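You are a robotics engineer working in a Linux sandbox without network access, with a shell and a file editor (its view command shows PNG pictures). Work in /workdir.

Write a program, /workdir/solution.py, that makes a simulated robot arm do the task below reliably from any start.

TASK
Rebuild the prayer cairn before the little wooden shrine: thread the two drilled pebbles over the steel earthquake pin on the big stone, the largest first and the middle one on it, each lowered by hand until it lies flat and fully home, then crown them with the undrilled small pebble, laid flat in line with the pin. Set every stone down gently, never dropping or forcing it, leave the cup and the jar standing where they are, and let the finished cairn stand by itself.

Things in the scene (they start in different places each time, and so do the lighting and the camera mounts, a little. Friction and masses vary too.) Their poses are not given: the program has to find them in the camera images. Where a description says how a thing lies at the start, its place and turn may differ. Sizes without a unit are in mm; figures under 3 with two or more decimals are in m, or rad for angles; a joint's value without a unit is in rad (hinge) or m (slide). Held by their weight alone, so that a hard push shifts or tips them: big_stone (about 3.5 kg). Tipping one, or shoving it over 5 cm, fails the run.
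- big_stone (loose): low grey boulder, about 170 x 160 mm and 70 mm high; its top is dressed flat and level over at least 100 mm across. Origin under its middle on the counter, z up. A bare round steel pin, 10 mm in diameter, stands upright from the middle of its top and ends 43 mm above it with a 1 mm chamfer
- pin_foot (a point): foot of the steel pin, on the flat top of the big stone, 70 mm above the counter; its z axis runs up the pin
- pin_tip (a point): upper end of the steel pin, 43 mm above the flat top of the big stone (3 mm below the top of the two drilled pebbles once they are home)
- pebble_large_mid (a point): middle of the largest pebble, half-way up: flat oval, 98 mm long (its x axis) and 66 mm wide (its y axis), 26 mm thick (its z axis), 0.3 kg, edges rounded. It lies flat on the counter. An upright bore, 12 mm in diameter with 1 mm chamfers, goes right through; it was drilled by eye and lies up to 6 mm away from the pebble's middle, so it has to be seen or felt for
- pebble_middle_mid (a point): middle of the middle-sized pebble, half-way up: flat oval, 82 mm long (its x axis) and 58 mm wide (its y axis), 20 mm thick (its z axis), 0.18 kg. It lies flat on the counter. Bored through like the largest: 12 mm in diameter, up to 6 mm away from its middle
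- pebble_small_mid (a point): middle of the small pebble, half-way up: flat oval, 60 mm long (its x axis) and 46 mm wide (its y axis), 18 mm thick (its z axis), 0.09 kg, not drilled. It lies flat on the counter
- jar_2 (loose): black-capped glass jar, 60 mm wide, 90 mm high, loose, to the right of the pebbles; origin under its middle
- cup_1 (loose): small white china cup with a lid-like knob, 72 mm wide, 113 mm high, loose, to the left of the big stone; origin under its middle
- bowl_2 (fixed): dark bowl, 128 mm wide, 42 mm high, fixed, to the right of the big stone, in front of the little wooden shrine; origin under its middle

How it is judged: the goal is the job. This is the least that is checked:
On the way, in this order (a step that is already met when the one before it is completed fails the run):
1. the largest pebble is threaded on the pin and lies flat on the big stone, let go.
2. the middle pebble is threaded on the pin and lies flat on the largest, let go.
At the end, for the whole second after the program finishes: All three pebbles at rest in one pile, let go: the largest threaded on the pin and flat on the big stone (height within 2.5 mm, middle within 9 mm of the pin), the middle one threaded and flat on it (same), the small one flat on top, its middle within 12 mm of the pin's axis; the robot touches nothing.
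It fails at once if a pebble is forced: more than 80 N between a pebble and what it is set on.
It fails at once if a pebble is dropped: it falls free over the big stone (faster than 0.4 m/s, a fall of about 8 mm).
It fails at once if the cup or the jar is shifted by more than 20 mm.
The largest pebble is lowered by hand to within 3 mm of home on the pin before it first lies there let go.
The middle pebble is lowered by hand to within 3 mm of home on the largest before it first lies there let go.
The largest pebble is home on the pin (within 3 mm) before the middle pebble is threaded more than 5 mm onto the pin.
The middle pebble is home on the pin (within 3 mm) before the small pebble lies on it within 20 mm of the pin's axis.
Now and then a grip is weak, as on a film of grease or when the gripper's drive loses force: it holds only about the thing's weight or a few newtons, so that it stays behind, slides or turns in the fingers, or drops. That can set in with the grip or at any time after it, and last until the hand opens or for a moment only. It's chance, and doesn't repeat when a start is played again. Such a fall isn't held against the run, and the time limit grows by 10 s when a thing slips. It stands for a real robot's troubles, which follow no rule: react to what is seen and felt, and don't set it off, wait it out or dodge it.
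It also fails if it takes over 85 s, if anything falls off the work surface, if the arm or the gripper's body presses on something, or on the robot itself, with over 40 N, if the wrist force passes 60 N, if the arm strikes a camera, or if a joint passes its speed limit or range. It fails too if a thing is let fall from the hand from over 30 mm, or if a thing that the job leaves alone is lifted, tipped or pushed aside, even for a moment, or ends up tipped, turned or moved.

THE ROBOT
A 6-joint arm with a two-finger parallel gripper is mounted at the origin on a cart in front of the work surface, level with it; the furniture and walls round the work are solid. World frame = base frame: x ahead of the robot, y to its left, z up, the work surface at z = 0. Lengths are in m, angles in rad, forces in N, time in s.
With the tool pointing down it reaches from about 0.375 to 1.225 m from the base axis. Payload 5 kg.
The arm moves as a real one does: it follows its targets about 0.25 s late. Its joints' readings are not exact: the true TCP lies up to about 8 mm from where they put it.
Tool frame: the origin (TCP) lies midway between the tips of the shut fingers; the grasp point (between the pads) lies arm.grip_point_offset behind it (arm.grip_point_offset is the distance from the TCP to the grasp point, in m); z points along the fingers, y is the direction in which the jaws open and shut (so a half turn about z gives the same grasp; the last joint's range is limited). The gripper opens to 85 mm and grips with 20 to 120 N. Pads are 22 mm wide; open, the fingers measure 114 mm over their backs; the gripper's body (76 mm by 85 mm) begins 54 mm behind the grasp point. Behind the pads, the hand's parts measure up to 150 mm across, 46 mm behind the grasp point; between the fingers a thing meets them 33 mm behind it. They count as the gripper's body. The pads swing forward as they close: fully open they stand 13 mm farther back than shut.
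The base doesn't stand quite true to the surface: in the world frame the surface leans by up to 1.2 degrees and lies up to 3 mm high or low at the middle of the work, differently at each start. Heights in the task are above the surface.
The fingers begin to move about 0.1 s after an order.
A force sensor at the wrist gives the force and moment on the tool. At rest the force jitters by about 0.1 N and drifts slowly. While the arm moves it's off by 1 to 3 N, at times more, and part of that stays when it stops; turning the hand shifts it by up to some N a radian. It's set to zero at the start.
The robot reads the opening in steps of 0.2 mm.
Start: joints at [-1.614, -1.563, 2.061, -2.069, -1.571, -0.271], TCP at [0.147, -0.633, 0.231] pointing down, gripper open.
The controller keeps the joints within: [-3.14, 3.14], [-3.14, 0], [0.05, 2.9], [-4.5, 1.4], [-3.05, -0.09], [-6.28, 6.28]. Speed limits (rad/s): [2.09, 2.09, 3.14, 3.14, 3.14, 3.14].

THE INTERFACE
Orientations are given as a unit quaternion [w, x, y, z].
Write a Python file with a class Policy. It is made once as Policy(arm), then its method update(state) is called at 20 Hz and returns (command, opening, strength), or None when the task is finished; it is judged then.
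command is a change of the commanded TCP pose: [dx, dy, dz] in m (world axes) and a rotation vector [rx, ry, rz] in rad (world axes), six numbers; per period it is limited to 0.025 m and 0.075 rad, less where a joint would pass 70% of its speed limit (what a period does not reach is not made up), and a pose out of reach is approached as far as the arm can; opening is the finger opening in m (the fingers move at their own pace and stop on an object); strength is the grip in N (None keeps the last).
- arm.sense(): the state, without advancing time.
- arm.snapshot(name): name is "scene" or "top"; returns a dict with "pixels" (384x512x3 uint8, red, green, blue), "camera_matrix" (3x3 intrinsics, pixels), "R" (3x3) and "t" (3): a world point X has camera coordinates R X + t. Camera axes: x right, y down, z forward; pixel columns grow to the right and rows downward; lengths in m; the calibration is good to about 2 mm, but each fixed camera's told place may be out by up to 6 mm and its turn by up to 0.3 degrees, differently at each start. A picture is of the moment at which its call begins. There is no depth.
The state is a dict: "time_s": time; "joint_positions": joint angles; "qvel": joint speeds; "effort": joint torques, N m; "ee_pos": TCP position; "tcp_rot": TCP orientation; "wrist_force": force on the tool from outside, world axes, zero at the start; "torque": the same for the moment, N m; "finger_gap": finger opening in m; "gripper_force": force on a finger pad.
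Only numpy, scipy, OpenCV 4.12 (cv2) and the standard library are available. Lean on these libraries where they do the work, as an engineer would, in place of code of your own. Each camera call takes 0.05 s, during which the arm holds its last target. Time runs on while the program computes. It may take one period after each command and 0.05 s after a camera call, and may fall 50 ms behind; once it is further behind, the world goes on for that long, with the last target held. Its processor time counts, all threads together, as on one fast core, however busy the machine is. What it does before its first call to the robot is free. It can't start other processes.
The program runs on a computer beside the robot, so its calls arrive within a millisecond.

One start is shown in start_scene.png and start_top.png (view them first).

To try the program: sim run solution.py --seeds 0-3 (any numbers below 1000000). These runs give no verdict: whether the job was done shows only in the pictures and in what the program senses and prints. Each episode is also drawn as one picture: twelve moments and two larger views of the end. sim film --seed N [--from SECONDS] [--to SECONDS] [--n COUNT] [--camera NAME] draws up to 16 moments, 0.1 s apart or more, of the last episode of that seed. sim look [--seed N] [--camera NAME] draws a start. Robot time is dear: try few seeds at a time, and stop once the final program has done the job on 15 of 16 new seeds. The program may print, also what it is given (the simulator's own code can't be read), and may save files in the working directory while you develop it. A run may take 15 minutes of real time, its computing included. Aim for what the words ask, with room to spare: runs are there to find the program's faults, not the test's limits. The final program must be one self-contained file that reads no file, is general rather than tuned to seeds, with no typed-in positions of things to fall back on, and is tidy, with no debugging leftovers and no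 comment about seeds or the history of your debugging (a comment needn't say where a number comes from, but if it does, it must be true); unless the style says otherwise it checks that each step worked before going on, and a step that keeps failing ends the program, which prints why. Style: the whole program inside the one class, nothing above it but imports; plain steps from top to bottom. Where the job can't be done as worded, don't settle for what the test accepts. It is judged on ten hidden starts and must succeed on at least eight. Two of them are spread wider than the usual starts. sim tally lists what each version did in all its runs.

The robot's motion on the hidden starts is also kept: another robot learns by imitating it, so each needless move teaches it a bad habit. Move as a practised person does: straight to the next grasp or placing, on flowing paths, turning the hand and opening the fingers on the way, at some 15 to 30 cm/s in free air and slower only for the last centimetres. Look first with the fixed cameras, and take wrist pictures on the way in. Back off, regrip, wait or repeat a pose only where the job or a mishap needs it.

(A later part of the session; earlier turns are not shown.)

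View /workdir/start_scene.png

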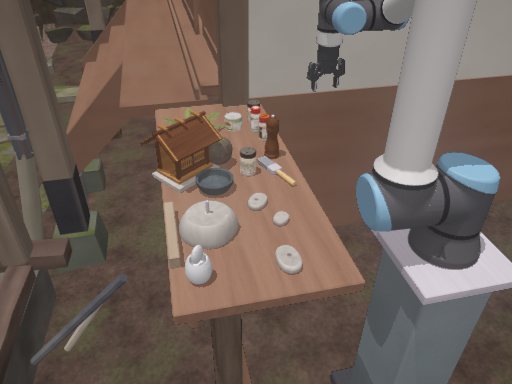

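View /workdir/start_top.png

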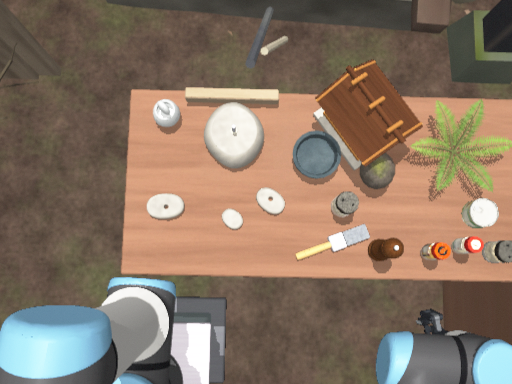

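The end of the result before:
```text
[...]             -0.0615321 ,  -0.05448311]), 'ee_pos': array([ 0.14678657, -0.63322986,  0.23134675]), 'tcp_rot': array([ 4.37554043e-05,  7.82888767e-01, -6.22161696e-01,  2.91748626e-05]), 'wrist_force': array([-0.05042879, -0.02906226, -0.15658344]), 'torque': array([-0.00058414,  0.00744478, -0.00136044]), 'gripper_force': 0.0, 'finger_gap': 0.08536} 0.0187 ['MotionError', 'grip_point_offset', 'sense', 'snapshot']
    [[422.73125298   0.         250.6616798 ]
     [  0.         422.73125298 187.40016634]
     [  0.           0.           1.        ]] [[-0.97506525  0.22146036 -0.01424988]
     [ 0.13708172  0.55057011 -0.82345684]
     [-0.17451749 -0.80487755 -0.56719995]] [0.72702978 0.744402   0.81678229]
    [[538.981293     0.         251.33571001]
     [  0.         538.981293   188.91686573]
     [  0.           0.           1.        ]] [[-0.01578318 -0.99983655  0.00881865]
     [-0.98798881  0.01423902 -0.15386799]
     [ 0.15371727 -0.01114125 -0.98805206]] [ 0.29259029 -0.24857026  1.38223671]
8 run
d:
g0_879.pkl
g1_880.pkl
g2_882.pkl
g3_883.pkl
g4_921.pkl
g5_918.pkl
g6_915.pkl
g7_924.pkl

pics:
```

```bash
cd /workdir; cat > v1.py <<'E'
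import pickle,glob,cv2,numpy as np
fs=sorted(glob.glob('d/g*'))
D=[pickle.load(open(f,'rb')) for f in fs]
for n,(a,b,c,d) in dict(top=(60,310,90,420),scene=(110,330,120,400)).items():
    ims=[cv2.resize(x[n]['pixels'][a:b,c:d,::-1],None,fx=1.5,fy=1.5,interpolation=cv2.INTER_CUBIC) for x in D]
    cv2.imwrite(f'{n}.png',np.vstack([np.hstack(ims[:4]),np.hstack(ims[4:])]))
x=D[0]
print(np.std(x['top']['pixels'].astype(float)-x['top2']['pixels']))
cv2.imwrite('z.png',np.hstack([cv2.resize(x['top']['pixels'][90:240,130:300,::-1],None,fx=6,fy=6,interpolation=cv2.INTER_NEAREST),cv2.resize(x['scene']['pixels'][150:300,160:320,::-1],None,fx=6,fy=6,interpolation=cv2.INTER_NEAREST)]))
E
python3 v1.py
```

View /workdir/top.png

View /workdir/scene.png

View /workdir/z.png

```text
1.517196427936928
```

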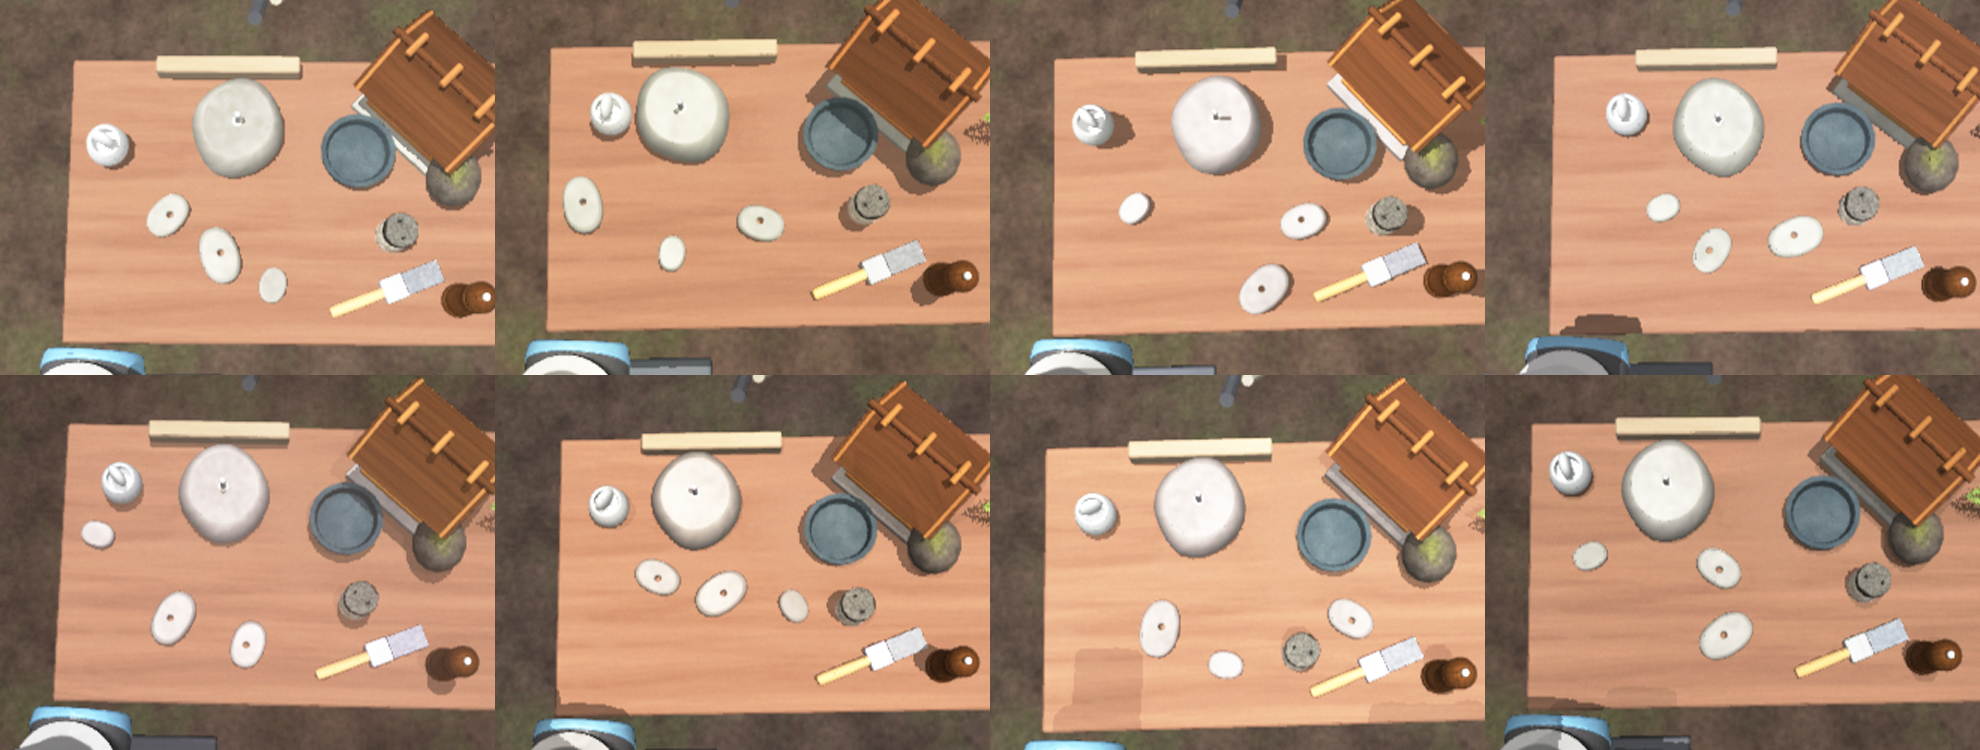

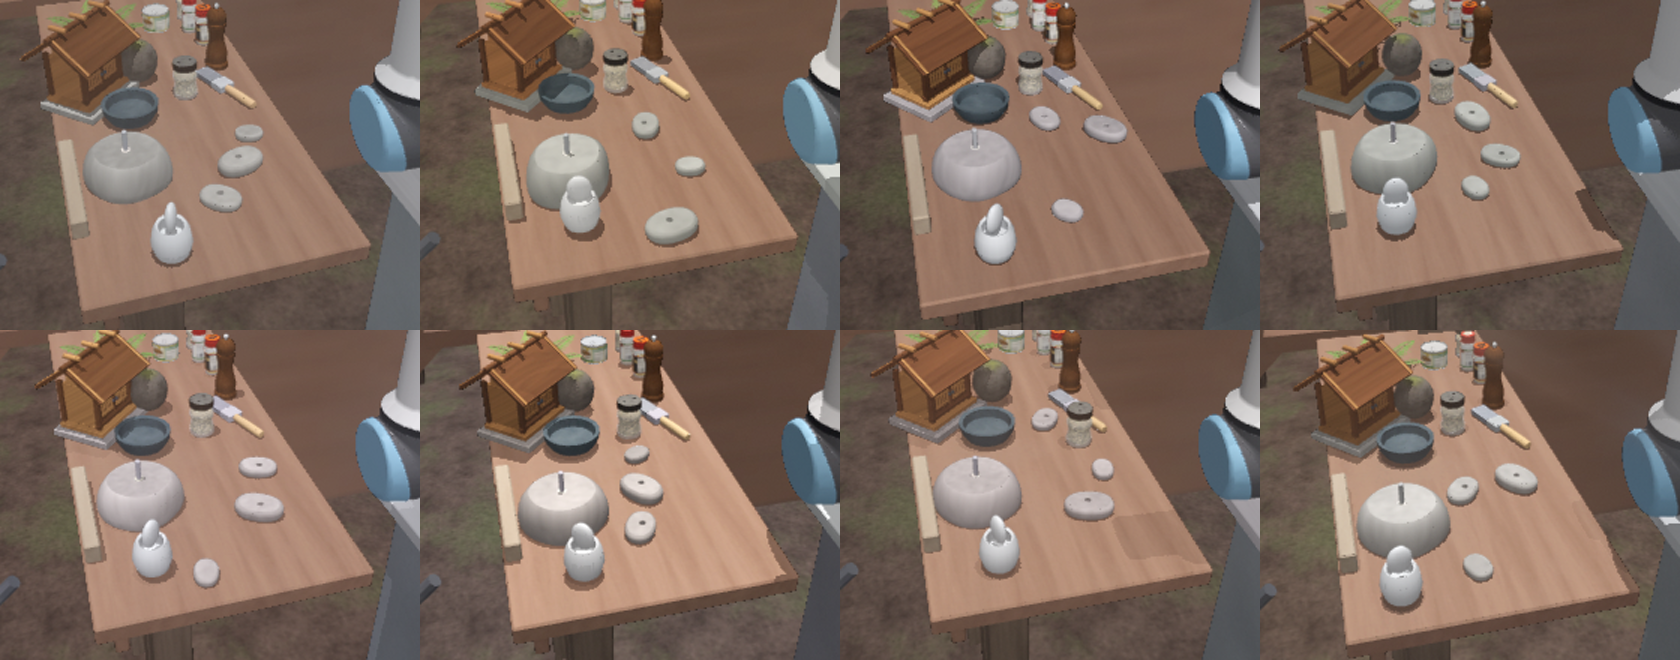

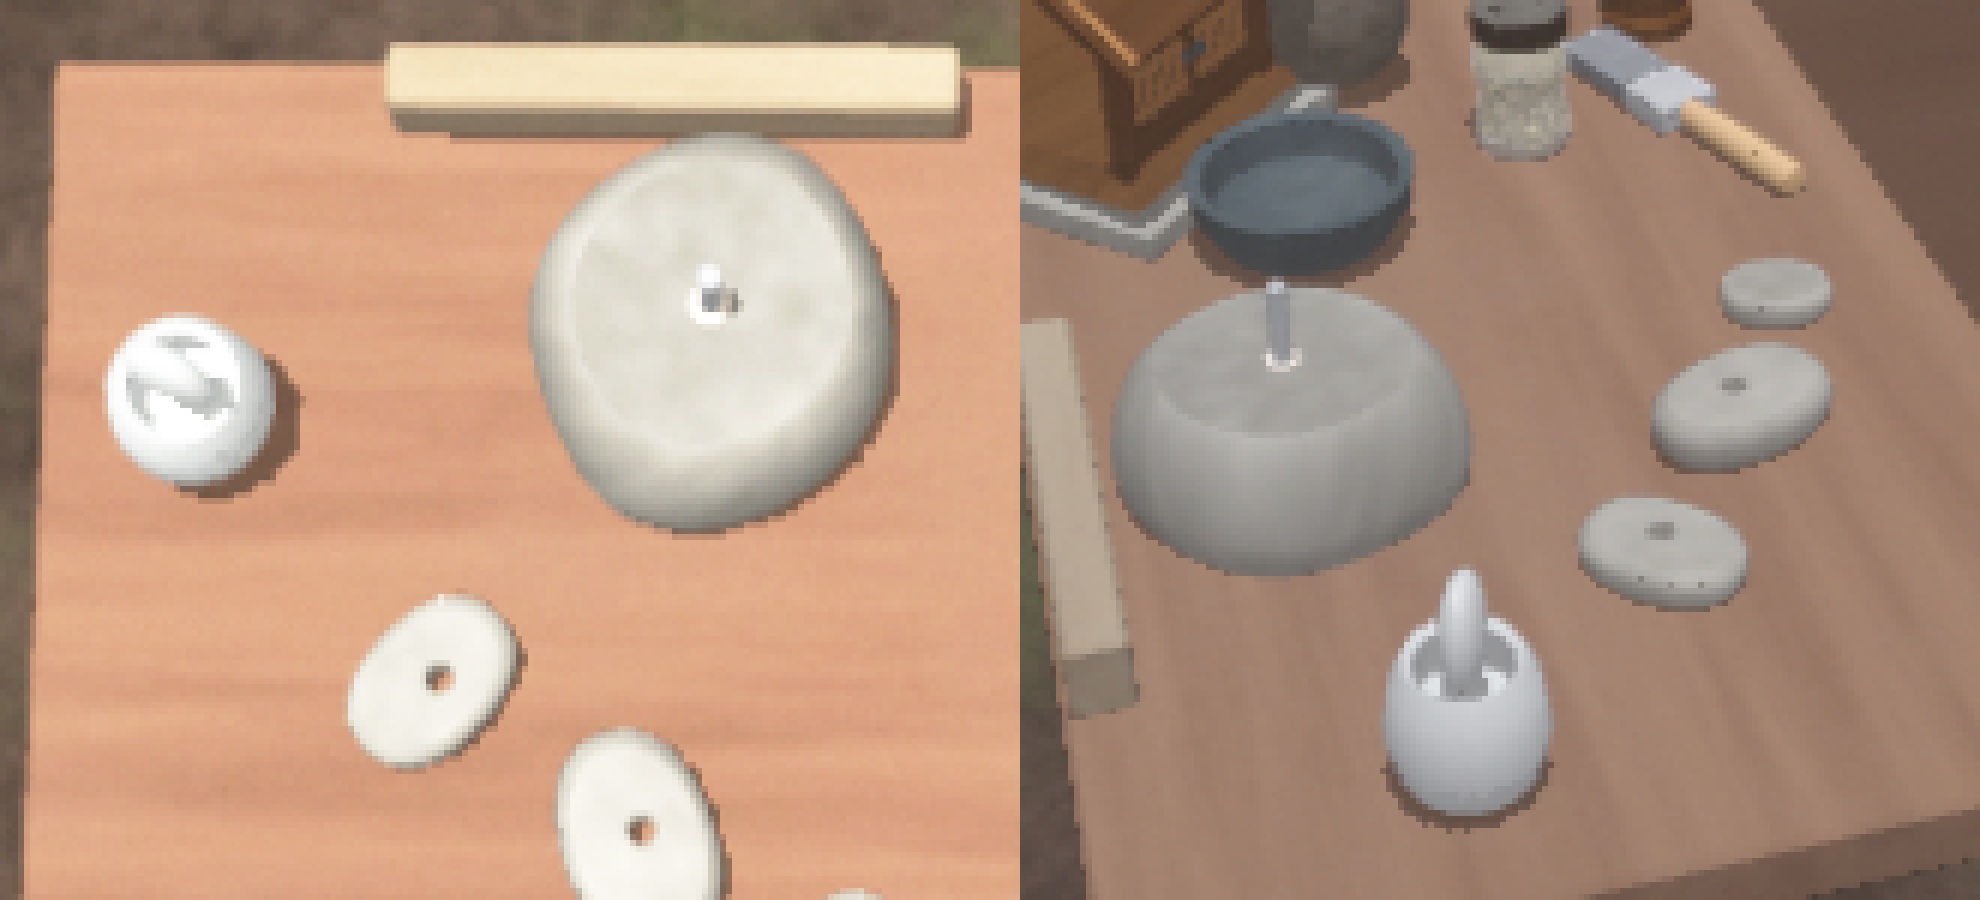

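```bash
cd /workdir; cat > v2.py <<'E'
import pickle,glob,cv2,numpy as np
fs=sorted(glob.glob('d/g*'))
D=[pickle.load(open(f,'rb')) for f in fs]
top=[(238,120),(680-495,108),(1216-990,117),(1718-1485,119),(223,486-375),(694-495,491-375),(1199-990,498-375),(1666-1485,482-375)]
sc=[(125,143),(567-420,146),(975-840,139),(1393-1260,133),(138,471-330),(561-420,482-330),(975-840,468-330),(1401-1260,494-330)]
r=[[],[]]
for x,t,s in zip(D,top,sc):
    u,v=int(t[0]/1.5+90),int(t[1]/1.5+60); r[0].append(cv2.resize(x['top']['pixels'][v-12:v+12,u-10:u+10,::-1],None,fx=12,fy=12,interpolation=0))
    u,v=int(s[0]/1.5+120),int(s[1]/1.5+110); r[1].append(cv2.resize(x['scene']['pixels'][v-14:v+14,u-10:u+10,::-1],None,fx=12,fy=12,interpolation=0))
cv2.imwrite('z.png',np.vstack([np.hstack(a) for a in r]))
o=[]
for x in D[:8]:
    p=x['top']['pixels'][60:310,90:420].astype(np.float32)
    c=(p[...,0]-p[...,2])/(p.sum(2)/3+1)
    o.append(cv2.applyColorMap(cv2.resize(np.clip(c*400+40,0,255).astype(np.uint8),None,fx=1.5,fy=1.5),cv2.COLORMAP_TURBO))
cv2.imwrite('top.png',np.vstack([np.hstack(o[:4]),np.hstack(o[4:])]))
E
python3 v2.py
```

View /workdir/z.png

View /workdir/top.png

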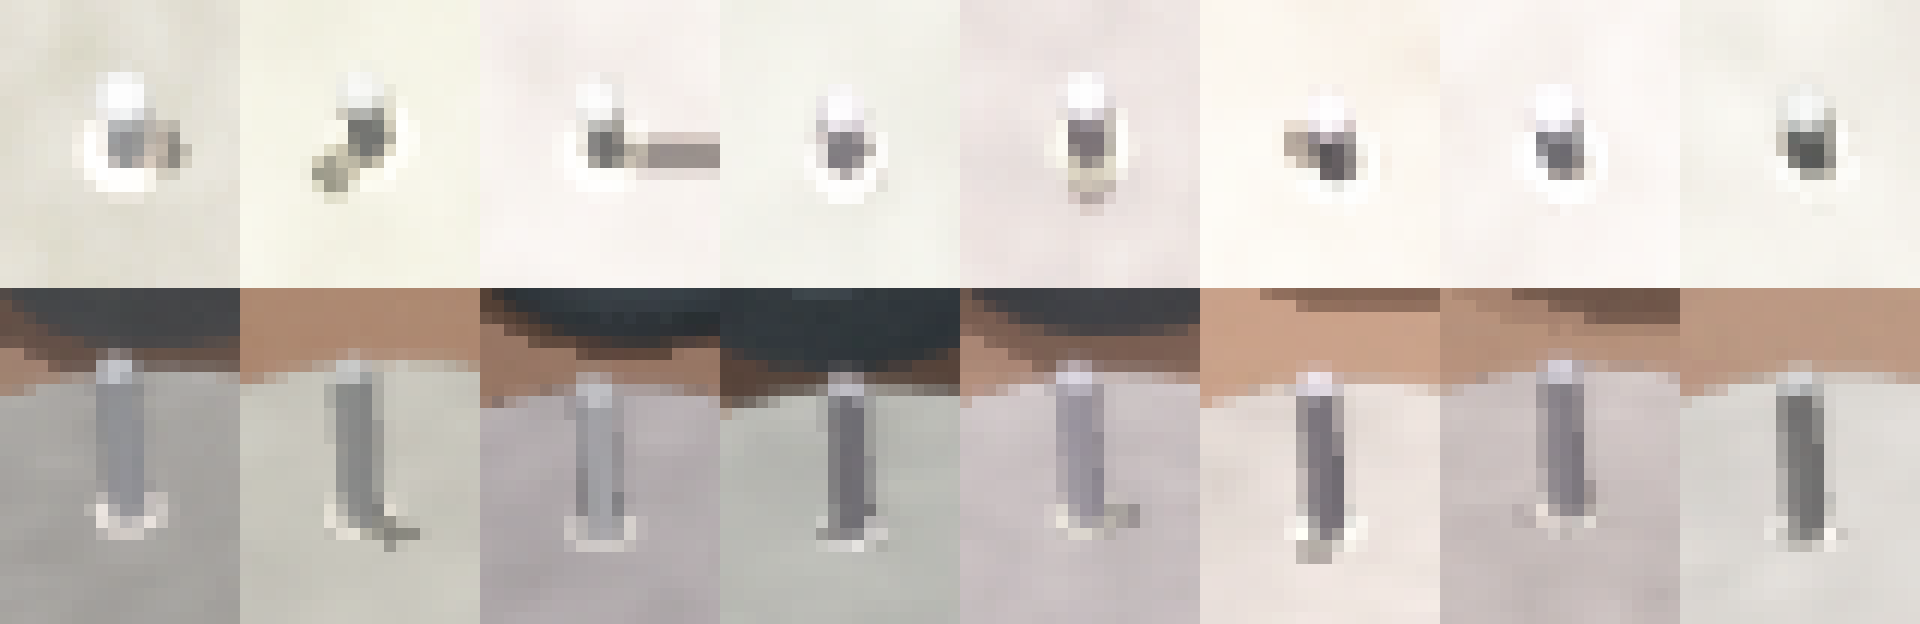

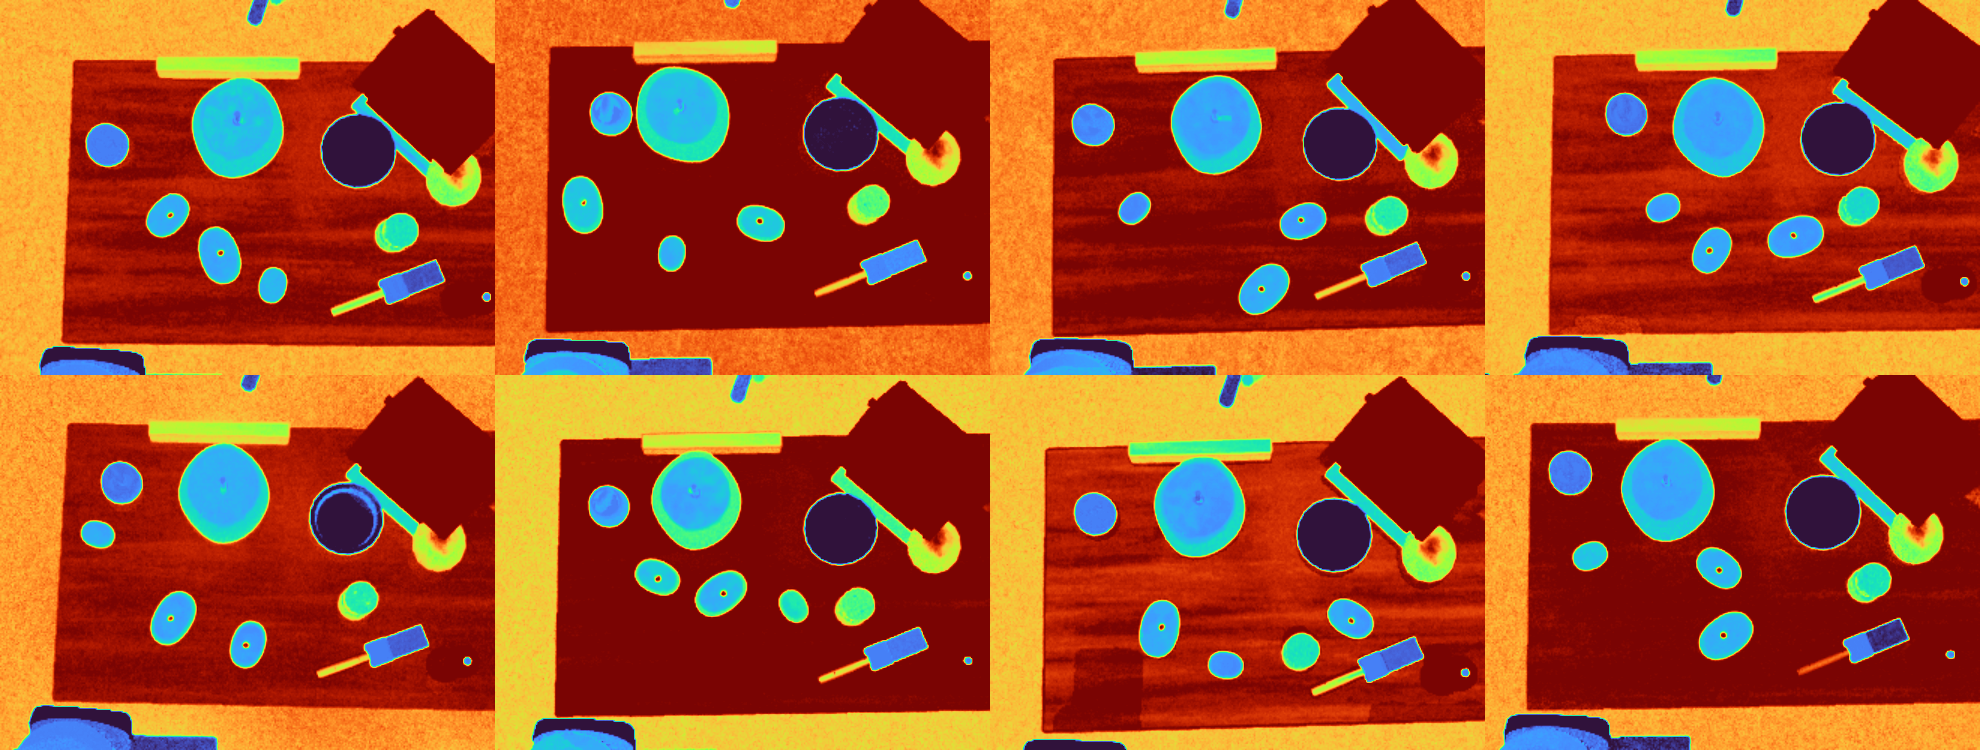

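```bash
cd /workdir; cat > per.py <<'E'
import pickle,glob,cv2,numpy as np,time
from scipy.optimize import least_squares
from scipy.spatial.transform import Rotation
UP=np.array([0,0,1.])
PEB=[(.098,.066,.026),(.082,.058,.020),(.060,.046,.018)]
def project(c,p):
    q=(np.asarray(p)@c['R'].T+c['t'])@c['camera_matrix'].T
    return q[...,:2]/q[...,2:]
def cast(c,uv,z):
    uv=np.asarray(uv,float); o=-c['R'].T@c['t']
    d=np.concatenate([uv,np.ones(uv.shape[:-1]+(1,))],-1)@np.linalg.inv(c['camera_matrix']).T@c['R']
    return o+d*(z-o[2])/d[...,2:]
def blobs(c):
    p=c['pixels'].astype(np.float32); g=p.mean(2)
    w=(p[...,0]-p[...,2])/(g+1)
    wood=np.median(w[(w>.35)&(g>110)])
    m=cv2.resize(w,None,fx=3,fy=3,interpolation=cv2.INTER_LINEAR)<.58*wood
    m&=cv2.resize(g,None,fx=3,fy=3)>55
    m=cv2.morphologyEx(m.astype(np.uint8),cv2.MORPH_OPEN,cv2.getStructuringElement(2,(9,9)))
    return [(k[:,0]-1)/3 for k in cv2.findContours(m,cv2.RETR_LIST,cv2.CHAIN_APPROX_NONE)[0] if len(k)>60],m
def oval(pts):
    m=cv2.moments((pts[:,:2]*1e3).astype(np.float32))
    e,v=np.linalg.eigh(np.array([[m['mu20'],m['mu11']],[m['mu11'],m['mu02']]])/m['m00'])
    L,W=4e-3*np.sqrt(e[::-1])
    return np.array([m['m10'],m['m01']])/m['m00']/1e3,L,W,np.arctan2(v[1,1],v[0,1]),m['m00']/1e6/(np.pi*L*W/4)
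def disc(c,p,r):
    a=np.linspace(0,2*np.pi,24,endpoint=False)
    return project(c,p+r*np.c_[np.cos(a),np.sin(a),0*a])
def pin(c,foot,reach):
    S=5;H=20
    uv=np.round(project(c,foot+.02*UP)).astype(int)
    def draw(*rings):
        im=np.zeros(((2*H+1)*S,)*2,np.uint8)
        cv2.fillConvexPoly(im,cv2.convexHull((((np.vstack(rings)-uv+H+.5)*S-.5)*16).astype(np.int32)),255,cv2.LINE_8,4)
        return im>0
    tip=foot+.043*UP
    T=np.zeros(((2*H+1)*S,)*2,np.float32)
    T[draw(disc(c,foot,.008))]=.35
    T[draw(disc(c,foot,.0047),disc(c,tip,.0047))]=-1
    T[draw(disc(c,tip,.0047))]=.35
    M=draw(disc(c,foot,.009),disc(c,tip-.009*UP,.009))|draw(disc(c,tip,.003),disc(c,foot,.003))
    T=cv2.blur(cv2.blur(T,(S,S)),(S,S))
    x,y,w,h=cv2.boundingRect(M.astype(np.uint8))
    g=c['pixels'][...,1].astype(np.float32)
    im=cv2.resize(cv2.getRectSubPix(g,(2*(H+reach)+1,)*2,uv.astype(float)),None,fx=S,fy=S)
    im=im[y:y+h+2*reach*S,x:x+w+2*reach*S]
    r=np.nan_to_num(cv2.matchTemplate(im,T[y:y+h,x:x+w],cv2.TM_CCOEFF_NORMED,mask=M[y:y+h,x:x+w].astype(np.float32)),posinf=0,neginf=0)
    _,s,_,at=cv2.minMaxLoc(r)
    return project(c,tip)+np.array(at)/S-reach,s
def bore(c,p,reach):
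    S=5;H=5+reach
    uv=project(c,p)
    im=cv2.resize(cv2.getRectSubPix(c['pixels'][...,2].astype(np.float32),(2*H+1,)*2,uv),None,fx=S,fy=S)
    def draw(r):
        t=np.zeros((11*S,)*2,np.uint8)
        cv2.fillConvexPoly(t,(((disc(c,p,r)-uv+5.5)*S-.5)*16).astype(np.int32),1,cv2.LINE_8,4)
        return t.astype(np.float32)
    T=-cv2.blur(cv2.blur(draw(.0058),(S,S)),(S,S))
    r=np.nan_to_num(cv2.matchTemplate(im,T,cv2.TM_CCOEFF_NORMED,mask=draw(.012)),posinf=0,neginf=0)
    _,s,_,at=cv2.minMaxLoc(r)
    return uv+np.array(at)/S-reach,s
def tri(a,ua,b,ub):
    r=least_squares(lambda p:np.r_[project(a,p)-ua,project(b,p)-ub],[.5,0,0]);return r.x
if __name__=='__main__':
  np.set_printoptions(precision=1,suppress=True,linewidth=200)
  for f in sorted(glob.glob('d/g*')):
    d=pickle.load(open(f,'rb'));top,sc=d['top'],d['scene']
    t0=time.time();B,m=blobs(top);Bs,ms=blobs(sc);print(f,time.time()-t0)
    for b in B:
        c,L,W,a,fill=oval(cast(top,b,.012))
        if .25<c[0]<.9 and -.6<c[1]<.4 and W>.035 and fill>.9: print('   ',c*1e3,'%.1f %.1f %.0f %.3f'%(L*1e3,W*1e3,np.degrees(a),fill))
    for P in PEB:
        o=min([oval(cast(top,b,P[2]/2)) for b in B],key=lambda o:abs(o[1]-P[0])+abs(o[2]-P[1])+(1-o[4])+(o[0][1]<-.55))
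        s=min([oval(cast(sc,b,P[2]/2)) for b in Bs],key=lambda s:np.linalg.norm(s[0]-o[0]))
        mid=np.r_[o[0],P[2]/2]
        X=tri(top,project(top,mid),sc,project(sc,np.r_[s[0],P[2]/2]))
        txt=''
        if P[2]>.019:
            u,q=bore(top,mid+UP*P[2]/2,4); bt=cast(top,u,P[2])
            u2,q2=bore(sc,np.r_[bt[:2]+s[0]-o[0],P[2]],2); bs=cast(sc,u2,P[2])
            txt=(bt[:2]-o[0])*1e3,(bs[:2]-s[0])*1e3,round(q,2),round(q2,2)
        print('  peb',o[0]*1e3,(s[0]-o[0])*1e3,'z %.1f'%((X[2]-P[2]/2)*1e3),'%.0f %.0f %.3f'%(s[1]*1e3,s[2]*1e3,s[4]),*txt)
    dt=cv2.distanceTransform(m,cv2.DIST_L2,5)
    G=np.stack(np.meshgrid(np.arange(m.shape[1]),np.arange(m.shape[0])),-1)
    W=cast(top,(G[::3,::3]-1)/3,.03); dd=dt[::3,::3]*(W[...,0]>.4)*(W[...,0]<.9)*(abs(W[...,1])<.35)*(top['pixels'][...,0]>150)
    c=W.reshape(-1,3)[dd.argmax()]; foot=np.r_[c[:2],.07]
    u,q=pin(top,foot,9); pt=cast(top,u,.113); u2,q2=pin(sc,pt-.043*UP,8); ps=cast(sc,u2,.113)
    print('  pin',pt*1e3,(pt-foot)*1e3,(ps-pt)*1e3,'z %.1f'%(tri(top,u,sc,u2)[2]*1e3-113),q,q2)
  d=pickle.load(open('d/g0_879.pkl','rb'))
  cv2.imwrite('z.png',np.hstack([cv2.resize(d[k]['pixels'][...,::-1],None,fx=2,fy=2) for k in('top','scene')]))
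E
python3 per.py
```

```text
d/g0_879.pkl 0.05286073684692383
    [ 373.4 -278.5] 60.7 46.5 167 0.999
    [ 423.9 -187.7] 100.1 67.2 -161 0.999
    [ 463.2 -491.8] 77.5 59.4 121 0.994
    [493. -98.] 83.3 60.0 138 0.999
    [617.2  10.3] 78.8 72.4 -142 0.999
    [ 648.9 -217.8] 178.9 157.0 174 0.999
  peb [ 423.8 -187.7] [-13.4  -3.9] z 7.0 110 79 0.999 [ 3.6 -1.5] [ 4.4 -0.8] 0.97 0.96
  peb [493.3 -97.8] [-14.   -4.8] z 8.1 86 70 0.999 [ 0.  -4.1] [-0.  -2.4] 0.97 0.97
  peb [ 373.6 -278.6] [-12.6  -2.1] z 5.4 64 60 0.998
  pin [ 645.9 -219.3  113. ] [-0.5 -2.  43. ] [-12.1  -1.3   0. ] z 4.6 0.7395098805427551 0.7059246897697449
d/g1_880.pkl 0.028388023376464844
    [ 394.8 -130.4] 60.8 45.8 172 0.999
    [ 443.6 -282.9] 82.7 58.9 73 0.999
    [ 472.6 -468.7] 76.2 57.3 124 0.992
    [480.7  21.5] 99.9 67.4 -169 0.999
    [638.5 -26.7] 76.9 71.6 -156 0.999
    [ 635.7 -151.5] 174.9 156.5 -146 0.999
  peb [480.6  21.3] [10.2 -1.9] z -1.7 105 78 0.999 [ 4. -3.] [ 4.7 -0.9] 0.98 0.98
  peb [ 443.7 -282.9] [10.9  0.5] z -3.7 99 58 0.998 [4.1 1.4] [5.  4.6] 0.98 0.97
  peb [ 395.  -130.2] [10.5 -2.2] z -1.7 64 57 0.998
  pin [ 634.3 -151.6  113. ] [ 2.5  0.9 43. ] [10.3  5.3  0. ] z -6.4 0.8602977395057678 0.8788924217224121
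d/g2_882.pkl 0.03657102584838867
    [ 346.1 -288. ] 99.2 67.4 133 0.999
    [ 381.2 -512. ] 122.5 47.1 111 0.952
    [ 461.7 -360.3] 82.9 59.1 110 0.999
    [ 466.3 -505.7] 77.0 59.1 121 0.997
    [493.6 -65.9] 60.6 48.0 135 0.999
    [647.    7.3] 79.0 72.3 -137 0.999
    [ 640.2 -213.3] 177.4 157.1 177 0.999
  peb [ 346.1 -288. ] [-0.6 17.2] z -11.4 104 84 0.998 [-0.4  4.1] [-0.6  7.4] 0.98 0.95
  peb [ 461.9 -360.5] [-1.7 19.7] z -12.6 92 63 1.000 [1.7 4.1] [1.6 6.4] 0.98 0.96
  peb [494.1 -65.5] [-5.2  9. ] z -5.1 64 54 0.999
  pin [ 637.1 -215.2  113. ] [ 2.  -0.5 43. ] [-5.3 16.5  0. ] z -8.9 0.8411893248558044 0.6181531548500061
d/g3_883.pkl 0.03537440299987793
    [ 411.1 -210.8] 82.8 58.5 149 0.999
    [ 432.6 -355.9] 99.4 66.8 109 0.999
    [ 486.5 -126.9] 60.3 46.8 113 0.999
    [ 484.  -467.1] 75.4 58.5 128 0.992
    [654.9 -60.7] 78.8 71.9 -155 0.999
    [ 630.  -224.7] 177.3 156.4 -164 0.999
    [ 758.4 -205. ] 284.1 36.8 90 0.911
  peb [ 432.5 -355.8] [4.6 8.4] z -7.0 118 74 0.999 [1.6 3.5] [2.2 5.8] 0.99 0.98
  peb [ 411.3 -210.7] [4.6 8.4] z -7.3 86 73 0.998 [-1.   4.1] [-1.   6.1] 0.97 0.98
  peb [ 486.9 -126.6] [3.5 5.8] z -5.3 70 51 0.999
  pin [ 626.6 -225.1  113. ] [ 3.1  1.  43. ] [1.6 2.6 0. ] z -2.1 0.9316602945327759 0.904945433139801
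d/g4_921.pkl 0.030338764190673828
    [ 378.8 -517.5] 123.1 47.4 111 0.951
    [ 375.3 -261.1] 83.1 58.3 163 0.999
    [ 418.2 -129.7] 99.6 67.1 152 0.999
    [ 456. -452.] 72.2 58.2 132 0.996
    [563.3   9.2] 60.7 46.7 72 0.999
    [657.5 -28.6] 78.2 71.9 -151 0.999
  peb [ 418.1 -129.8] [ 1.9 -5.4] z 3.1 101 88 0.998 [-0.6  4.1] [-0.3  6.9] 0.98 0.97
  peb [ 375.4 -261.1] [ 1.9 -5.6] z 3.1 85 77 0.998 [-1.1  3.6] [-1.   5.8] 0.99 0.98
  peb [563.8   9.8] [ 3.  -3.4] z 1.6 71 47 0.999
  pin [ 640.7 -212.6  113. ] [ 0.5 -0.5 43. ] [ 4.1 -0.1  0. ] z -1.2 0.9170729517936707 0.8767075538635254
d/g5_918.pkl 0.03805994987487793
    [ 374.7 -511.8] 121.8 46.4 111 0.953
    [ 452.7 -338.9] 59.2 45.2 -151 0.999
    [ 449.2 -446. ] 72.3 57.9 128 0.998
    [ 477.7 -212.8] 98.1 65.9 124 0.999
    [ 509.3 -101.6] 82.1 57.4 64 0.999
    [639.1 -14.9] 77.2 70.9 -152 0.999
    [ 647.6 -171.7] 177.7 154.1 -175 0.998
  peb [ 477.5 -212.8] [ 5.8 -5.8] z 2.0 108 78 0.999 [-0.6 -5.2] [ 0.1 -2.3] 0.98 0.98
  peb [ 509.7 -101.4] [ 4.7 -6.6] z 3.2 93 58 0.999 [-3.7 -1.6] [-3.9  0.2] 0.97 0.98
  peb [ 453.1 -339.1] [ 7.8 -3.8] z -0.1 69 51 0.999
  pin [ 643.8 -173.   113. ] [ 1.  -0.5 43. ] [ 6.6 -4.4  0. ] z 0.7 0.9111462831497192 0.9449158906936646
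d/g6_915.pkl 0.02502274513244629
    [ 369.8 -232.3] 59.5 45.5 80 0.999
    [ 388.2 -360.1] 65.0 58.0 127 0.999
    [ 434.8 -121.9] 98.7 66.1 167 0.999
    [ 441.6 -447.7] 82.4 58.5 57 0.999
    [638.1 -13.8] 76.8 71.0 -146 0.999
    [ 646.1 -195.6] 177.5 153.8 175 0.998
  peb [ 434.7 -121.9] [  1.2 -12.3] z 8.3 101 87 0.998 [ 2.4 -3.6] [ 3.2 -0.9] 0.97 0.97
  peb [ 441.8 -448.1] [  3.4 -17.4] z 9.5 102 60 0.999 [-3.6 -0.8] [-3.3  3.2] 0.98 0.96
  peb [ 369.9 -232.3] [  0.7 -15.6] z 10.2 76 47 0.998
  pin [ 643.6 -196.   113. ] [ 3.5  0.9 43. ] [ 5.2 -7.1  0. ] z 2.7 0.9600155353546143 0.9279007911682129
d/g7_924.pkl 0.035189151763916016
    [ 379.7 -513.3] 121.9 47.2 111 0.949
    [ 391.7 -259.4] 99.3 67.0 124 0.999
    [ 478.9 -506.5] 78.5 59.4 121 0.998
    [ 508. -249.] 83.3 59.2 52 0.999
    [532.  -28.2] 60.4 47.5 110 0.999
    [679.6   8.3] 80.3 72.2 -151 0.999
    [ 648.1 -162.1] 182.6 155.6 -177 0.996
  peb [ 391.7 -259.3] [-6.5  4.8] z -1.3 108 79 0.999 [0.6 3.5] [1.5 6.5] 0.98 0.98
  peb [ 508.3 -249. ] [-7.3  3.3] z 0.1 94 61 0.999 [-4.2 -0.5] [-4.3  1.6] 0.97 0.98
  peb [532.5 -27.7] [-8.3 -1.8] z 4.1 68 49 0.999
  pin [ 643.2 -163.8  113. ] [ 2.5 -0.  43. ] [-7.6  0.1  0. ] z 2.3 0.9373419284820557 0.949680745601654
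```

```bash
cd /workdir; python3 - <<'E'
s=open('per.py').read().split("if __name__")[0]
s+='''
from scipy.ndimage import uniform_filter1d
class Policy:
    def __init__(s,arm):
        s.arm=arm; s.st=arm.sense(); s.goal=s.st['ee_pos'].copy(); q=s.st['tcp_rot']
        s.rot=Rotation.from_quat(q,scalar_first=True); s.yaw=np.arctan2(*s.rot.as_matrix()[1::-1,0])
        s.open=.085; s.log=[]; s.pics=[]; s.gen=s.run(); s.tag=''
    def update(s,st):
        s.st=st; s.log.append(dict(st,goal=s.goal.copy(),tag=s.tag))
        c=next(s.gen,None)
        if c is None: pickle.dump((s.log,s.pics),open('d/e1.pkl','wb'))
        return c
    def snap(s,n):
        st=s.arm.sense(); c=s.arm.snapshot(n); s.pics.append((s.tag,n,st,c)); return c
    def step(s,p,yaw=None):
        if yaw is not None: s.yaw=yaw
        r=Rotation.from_euler('xz',[np.pi,s.yaw]); d=np.r_[p-s.goal,(r*s.rot.inv()).as_rotvec()]
        s.goal=np.array(p); s.rot=r
        yield d,s.open,80
    def wait(s,t):
        for _ in range(round(t/.05)): yield from s.step(s.goal)
    def move(s,pts,yaw,v=.25):
        P=np.array([s.goal]+pts); T=np.r_[0,np.cumsum(np.linalg.norm(np.diff(P,axis=0),axis=1)/v+1e-6)]
        t=np.arange(-.2,T[-1]+.25,.05); X=np.c_[[np.interp(t,T,P[:,i]) for i in range(3)]+[np.interp(t,[.1*T[-1],.9*T[-1]],[s.yaw,yaw])]].T
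        for x in uniform_filter1d(X,7,axis=0,mode='nearest'): yield from s.step(x[:3],x[3])
    def both(s,tag):
        s.tag=tag; s.snap('top'); return s.snap('scene')
    def down(s,v,zmin,F):
        f0=s.st['wrist_force'].copy()
        while s.goal[2]>zmin and s.st['wrist_force'][2]-f0[2]<F: yield from s.step(s.goal-UP*v*.05)
        yield from s.step(np.r_[s.goal[:2],s.st['ee_pos'][2]])
    def run(s):
        top,sc=s.snap('top'),s.snap('scene'); B,m=blobs(top); P=PEB[0]
        o=min([oval(cast(top,b,P[2]/2)) for b in B],key=lambda o:abs(o[1]-P[0])+abs(o[2]-P[1])+(1-o[4])+(o[0][1]<-.55))
        u,q=pin(top,np.array([.6447,-.172,.07]),9); pt=cast(top,u,.113); u2,q2=pin(sc,pt-.043*UP,8); ps=cast(sc,u2,.113)
        yaw=s.yaw+(o[3]-s.yaw+np.pi/2)%np.pi-np.pi/2; c=o[0]+[.003,-.002]
        s.tag='go'
        yield from s.move([np.r_[.33,-.4,.23],np.r_[c,.16],np.r_[c,.10]],yaw); yield from s.wait(.5); s.both('hi')
        yield from s.move([np.r_[c,.04]],yaw); yield from s.wait(.5); s.both('lo')
        yield from s.move([np.r_[c,.005]],yaw,.06); s.tag='touch'
        yield from s.down(.012,-.03,3); yield from s.wait(.6); s.both('touched')
        z=s.st['ee_pos'][2]+.0132
        yield from s.move([np.r_[c,z-.0067+.004]],yaw); yield from s.wait(.3); s.open=0; s.tag='close'; yield from s.wait(1.2); s.both('closed')
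        g=s.st['ee_pos'].copy(); bz=z+.026-g[2]
        yield from s.move([np.r_[c,.14]],yaw); yield from s.wait(.5); s.both('lifted')
        yaw=s.yaw+(np.radians(80)-s.yaw+np.pi/2)%np.pi-np.pi/2
        yield from s.move([np.r_[pt[:2]+[.003,-.002],.14],np.r_[pt[:2]+[.003,-.002],g[2]+.113+.01]],yaw); yield from s.wait(.6)
        sc=s.both('hover'); b=np.r_[ps[:2],.113+.01+.026]
        u,q=bore(sc,b,6); e=ps-cast(sc,u,b[2]-.002); print(e,q)
        yield from s.move([s.goal+np.r_[e[:2]+[.005,0],0]],yaw); yield from s.wait(.4); s.both('off')
        s.tag='tip'; yield from s.down(.01,g[2]+.1,4); yield from s.wait(.6); sc=s.both('ontip')
        b=np.r_[ps[:2],.113+.026]; u,q=bore(sc,b,6); e=ps-cast(sc,u,b[2]-.002); print(e,q)
        yield from s.move([s.goal+.002*UP,s.goal+np.r_[e[:2],.002]],yaw,.03); yield from s.wait(.4); s.both('aligned')
        s.tag='ins'; yield from s.down(.012,g[2]+.06,6); yield from s.wait(.8); s.both('home')
        s.open=.085; yield from s.wait(.8); s.both('open')
        yield from s.move([s.goal+.1*UP],yaw); yield from s.wait(.4); s.both('end')
'''
open('e1.py','w').write(s)
E
sim run e1.py --seeds 5
cat > v3.py <<'E'
import pickle,numpy as np,cv2
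from per import *
np.set_printoptions(precision=2,suppress=True,linewidth=200)
L,P=pickle.load(open('d/e1.pkl','rb'))
for i,l in enumerate(L):
    if i%3==0 or l['tag'] in('close','touched','ontip','home') or abs(l['wrist_force'][2])>4: print('%.2f'%l['time_s'],l['tag'],l['ee_pos']*1e3,(l['goal']-l['ee_pos'])*1e3,l['wrist_force'],l['torque']*1e3,'%.1f %.0f'%(l['finger_gap']*1e3,l['gripper_force']))
r={'top':[],'scene':[]}
for tag,n,st,c in P[2:]:
    im=cv2.resize(cv2.getRectSubPix(c['pixels'],(80,90),np.round(project(c,st['ee_pos']+.02*UP))+.5)[...,::-1],None,fx=4,fy=4,interpolation=0)
    cv2.putText(im,tag,(3,15),0,.6,(0,0,255),2); r[n].append(im)
cv2.imwrite('z.png',np.vstack([np.hstack(r[n][a:a+6]) for a in (0,6) for n in r]))
E
python3 v3.py
```

View /workdir/z.png

```text
seed 5: stopped at 7.47 s: the force at the wrist passed 60 N (7.47 s)
  peaks (forces smoothed over 0.04 s; joint_speed as a share of its limit): {'wrist_N': 60.03, 'joint_speed': 0.23}
seed 5 drawn, picture: /workdir/pics/film_9_5.png
1 run
Traceback (most recent call last):
  File "/workdir/v3.py", line 4, in <module>
    L,P=pickle.load(open('d/e1.pkl','rb'))
                    ~~~~^^^^^^^^^^^^^^^^^
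FileNotFoundError: [Errno 2] No such file or directory: 'd/e1.pkl'
```

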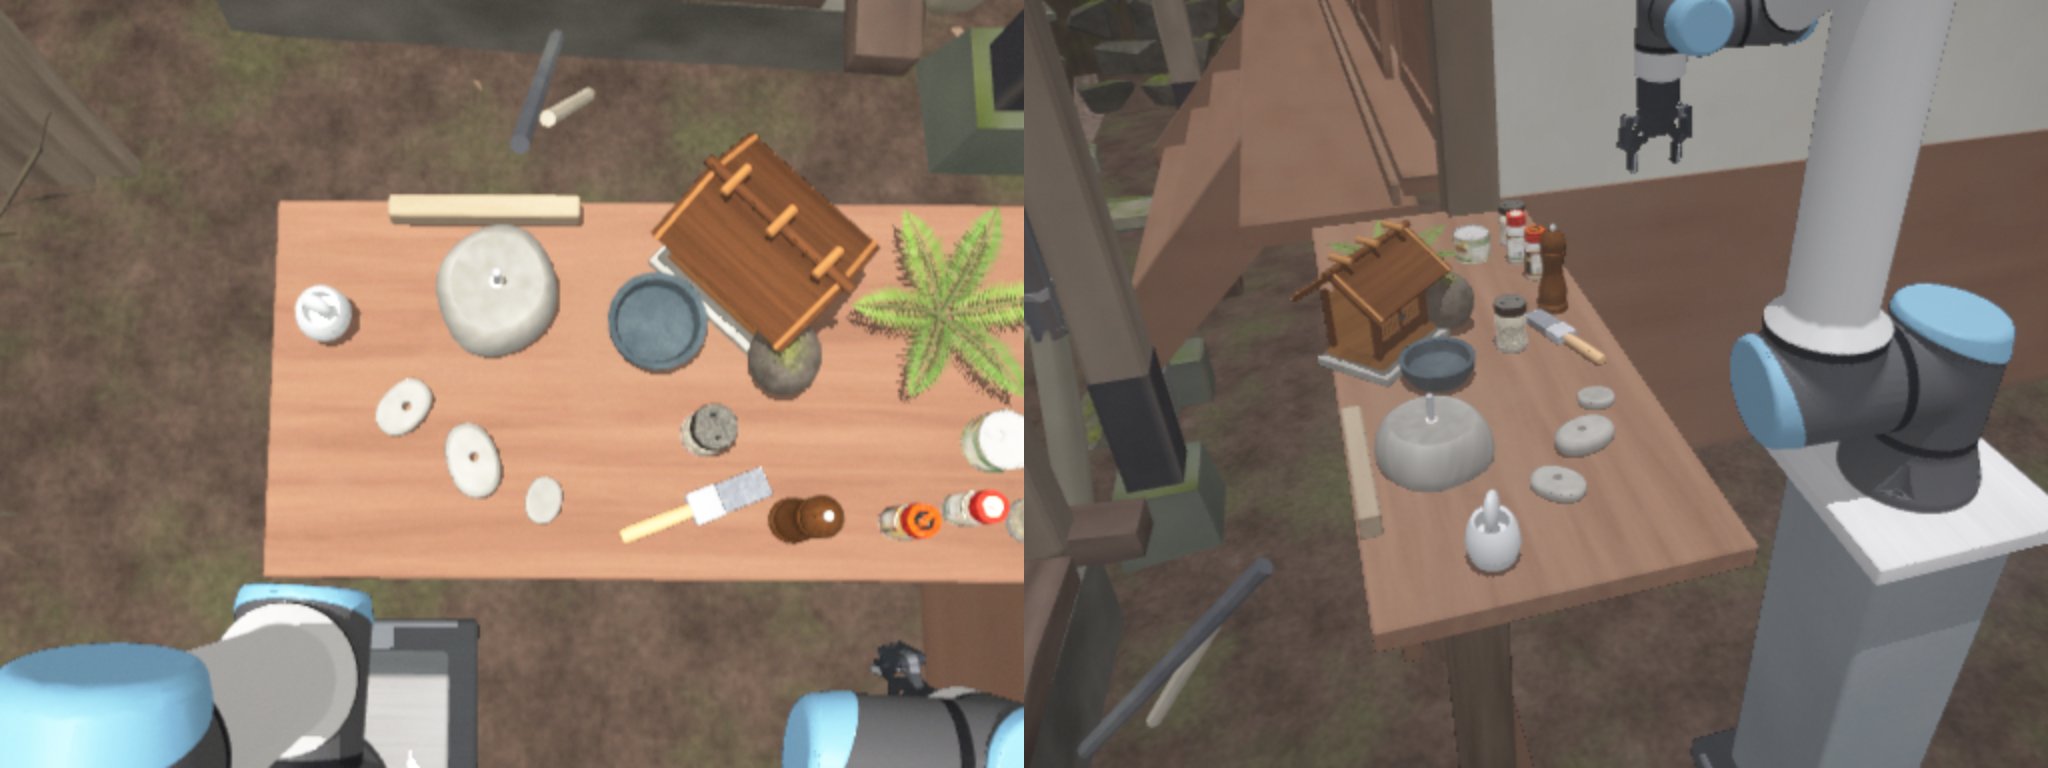

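View /workdir/pics/film_9_5.png

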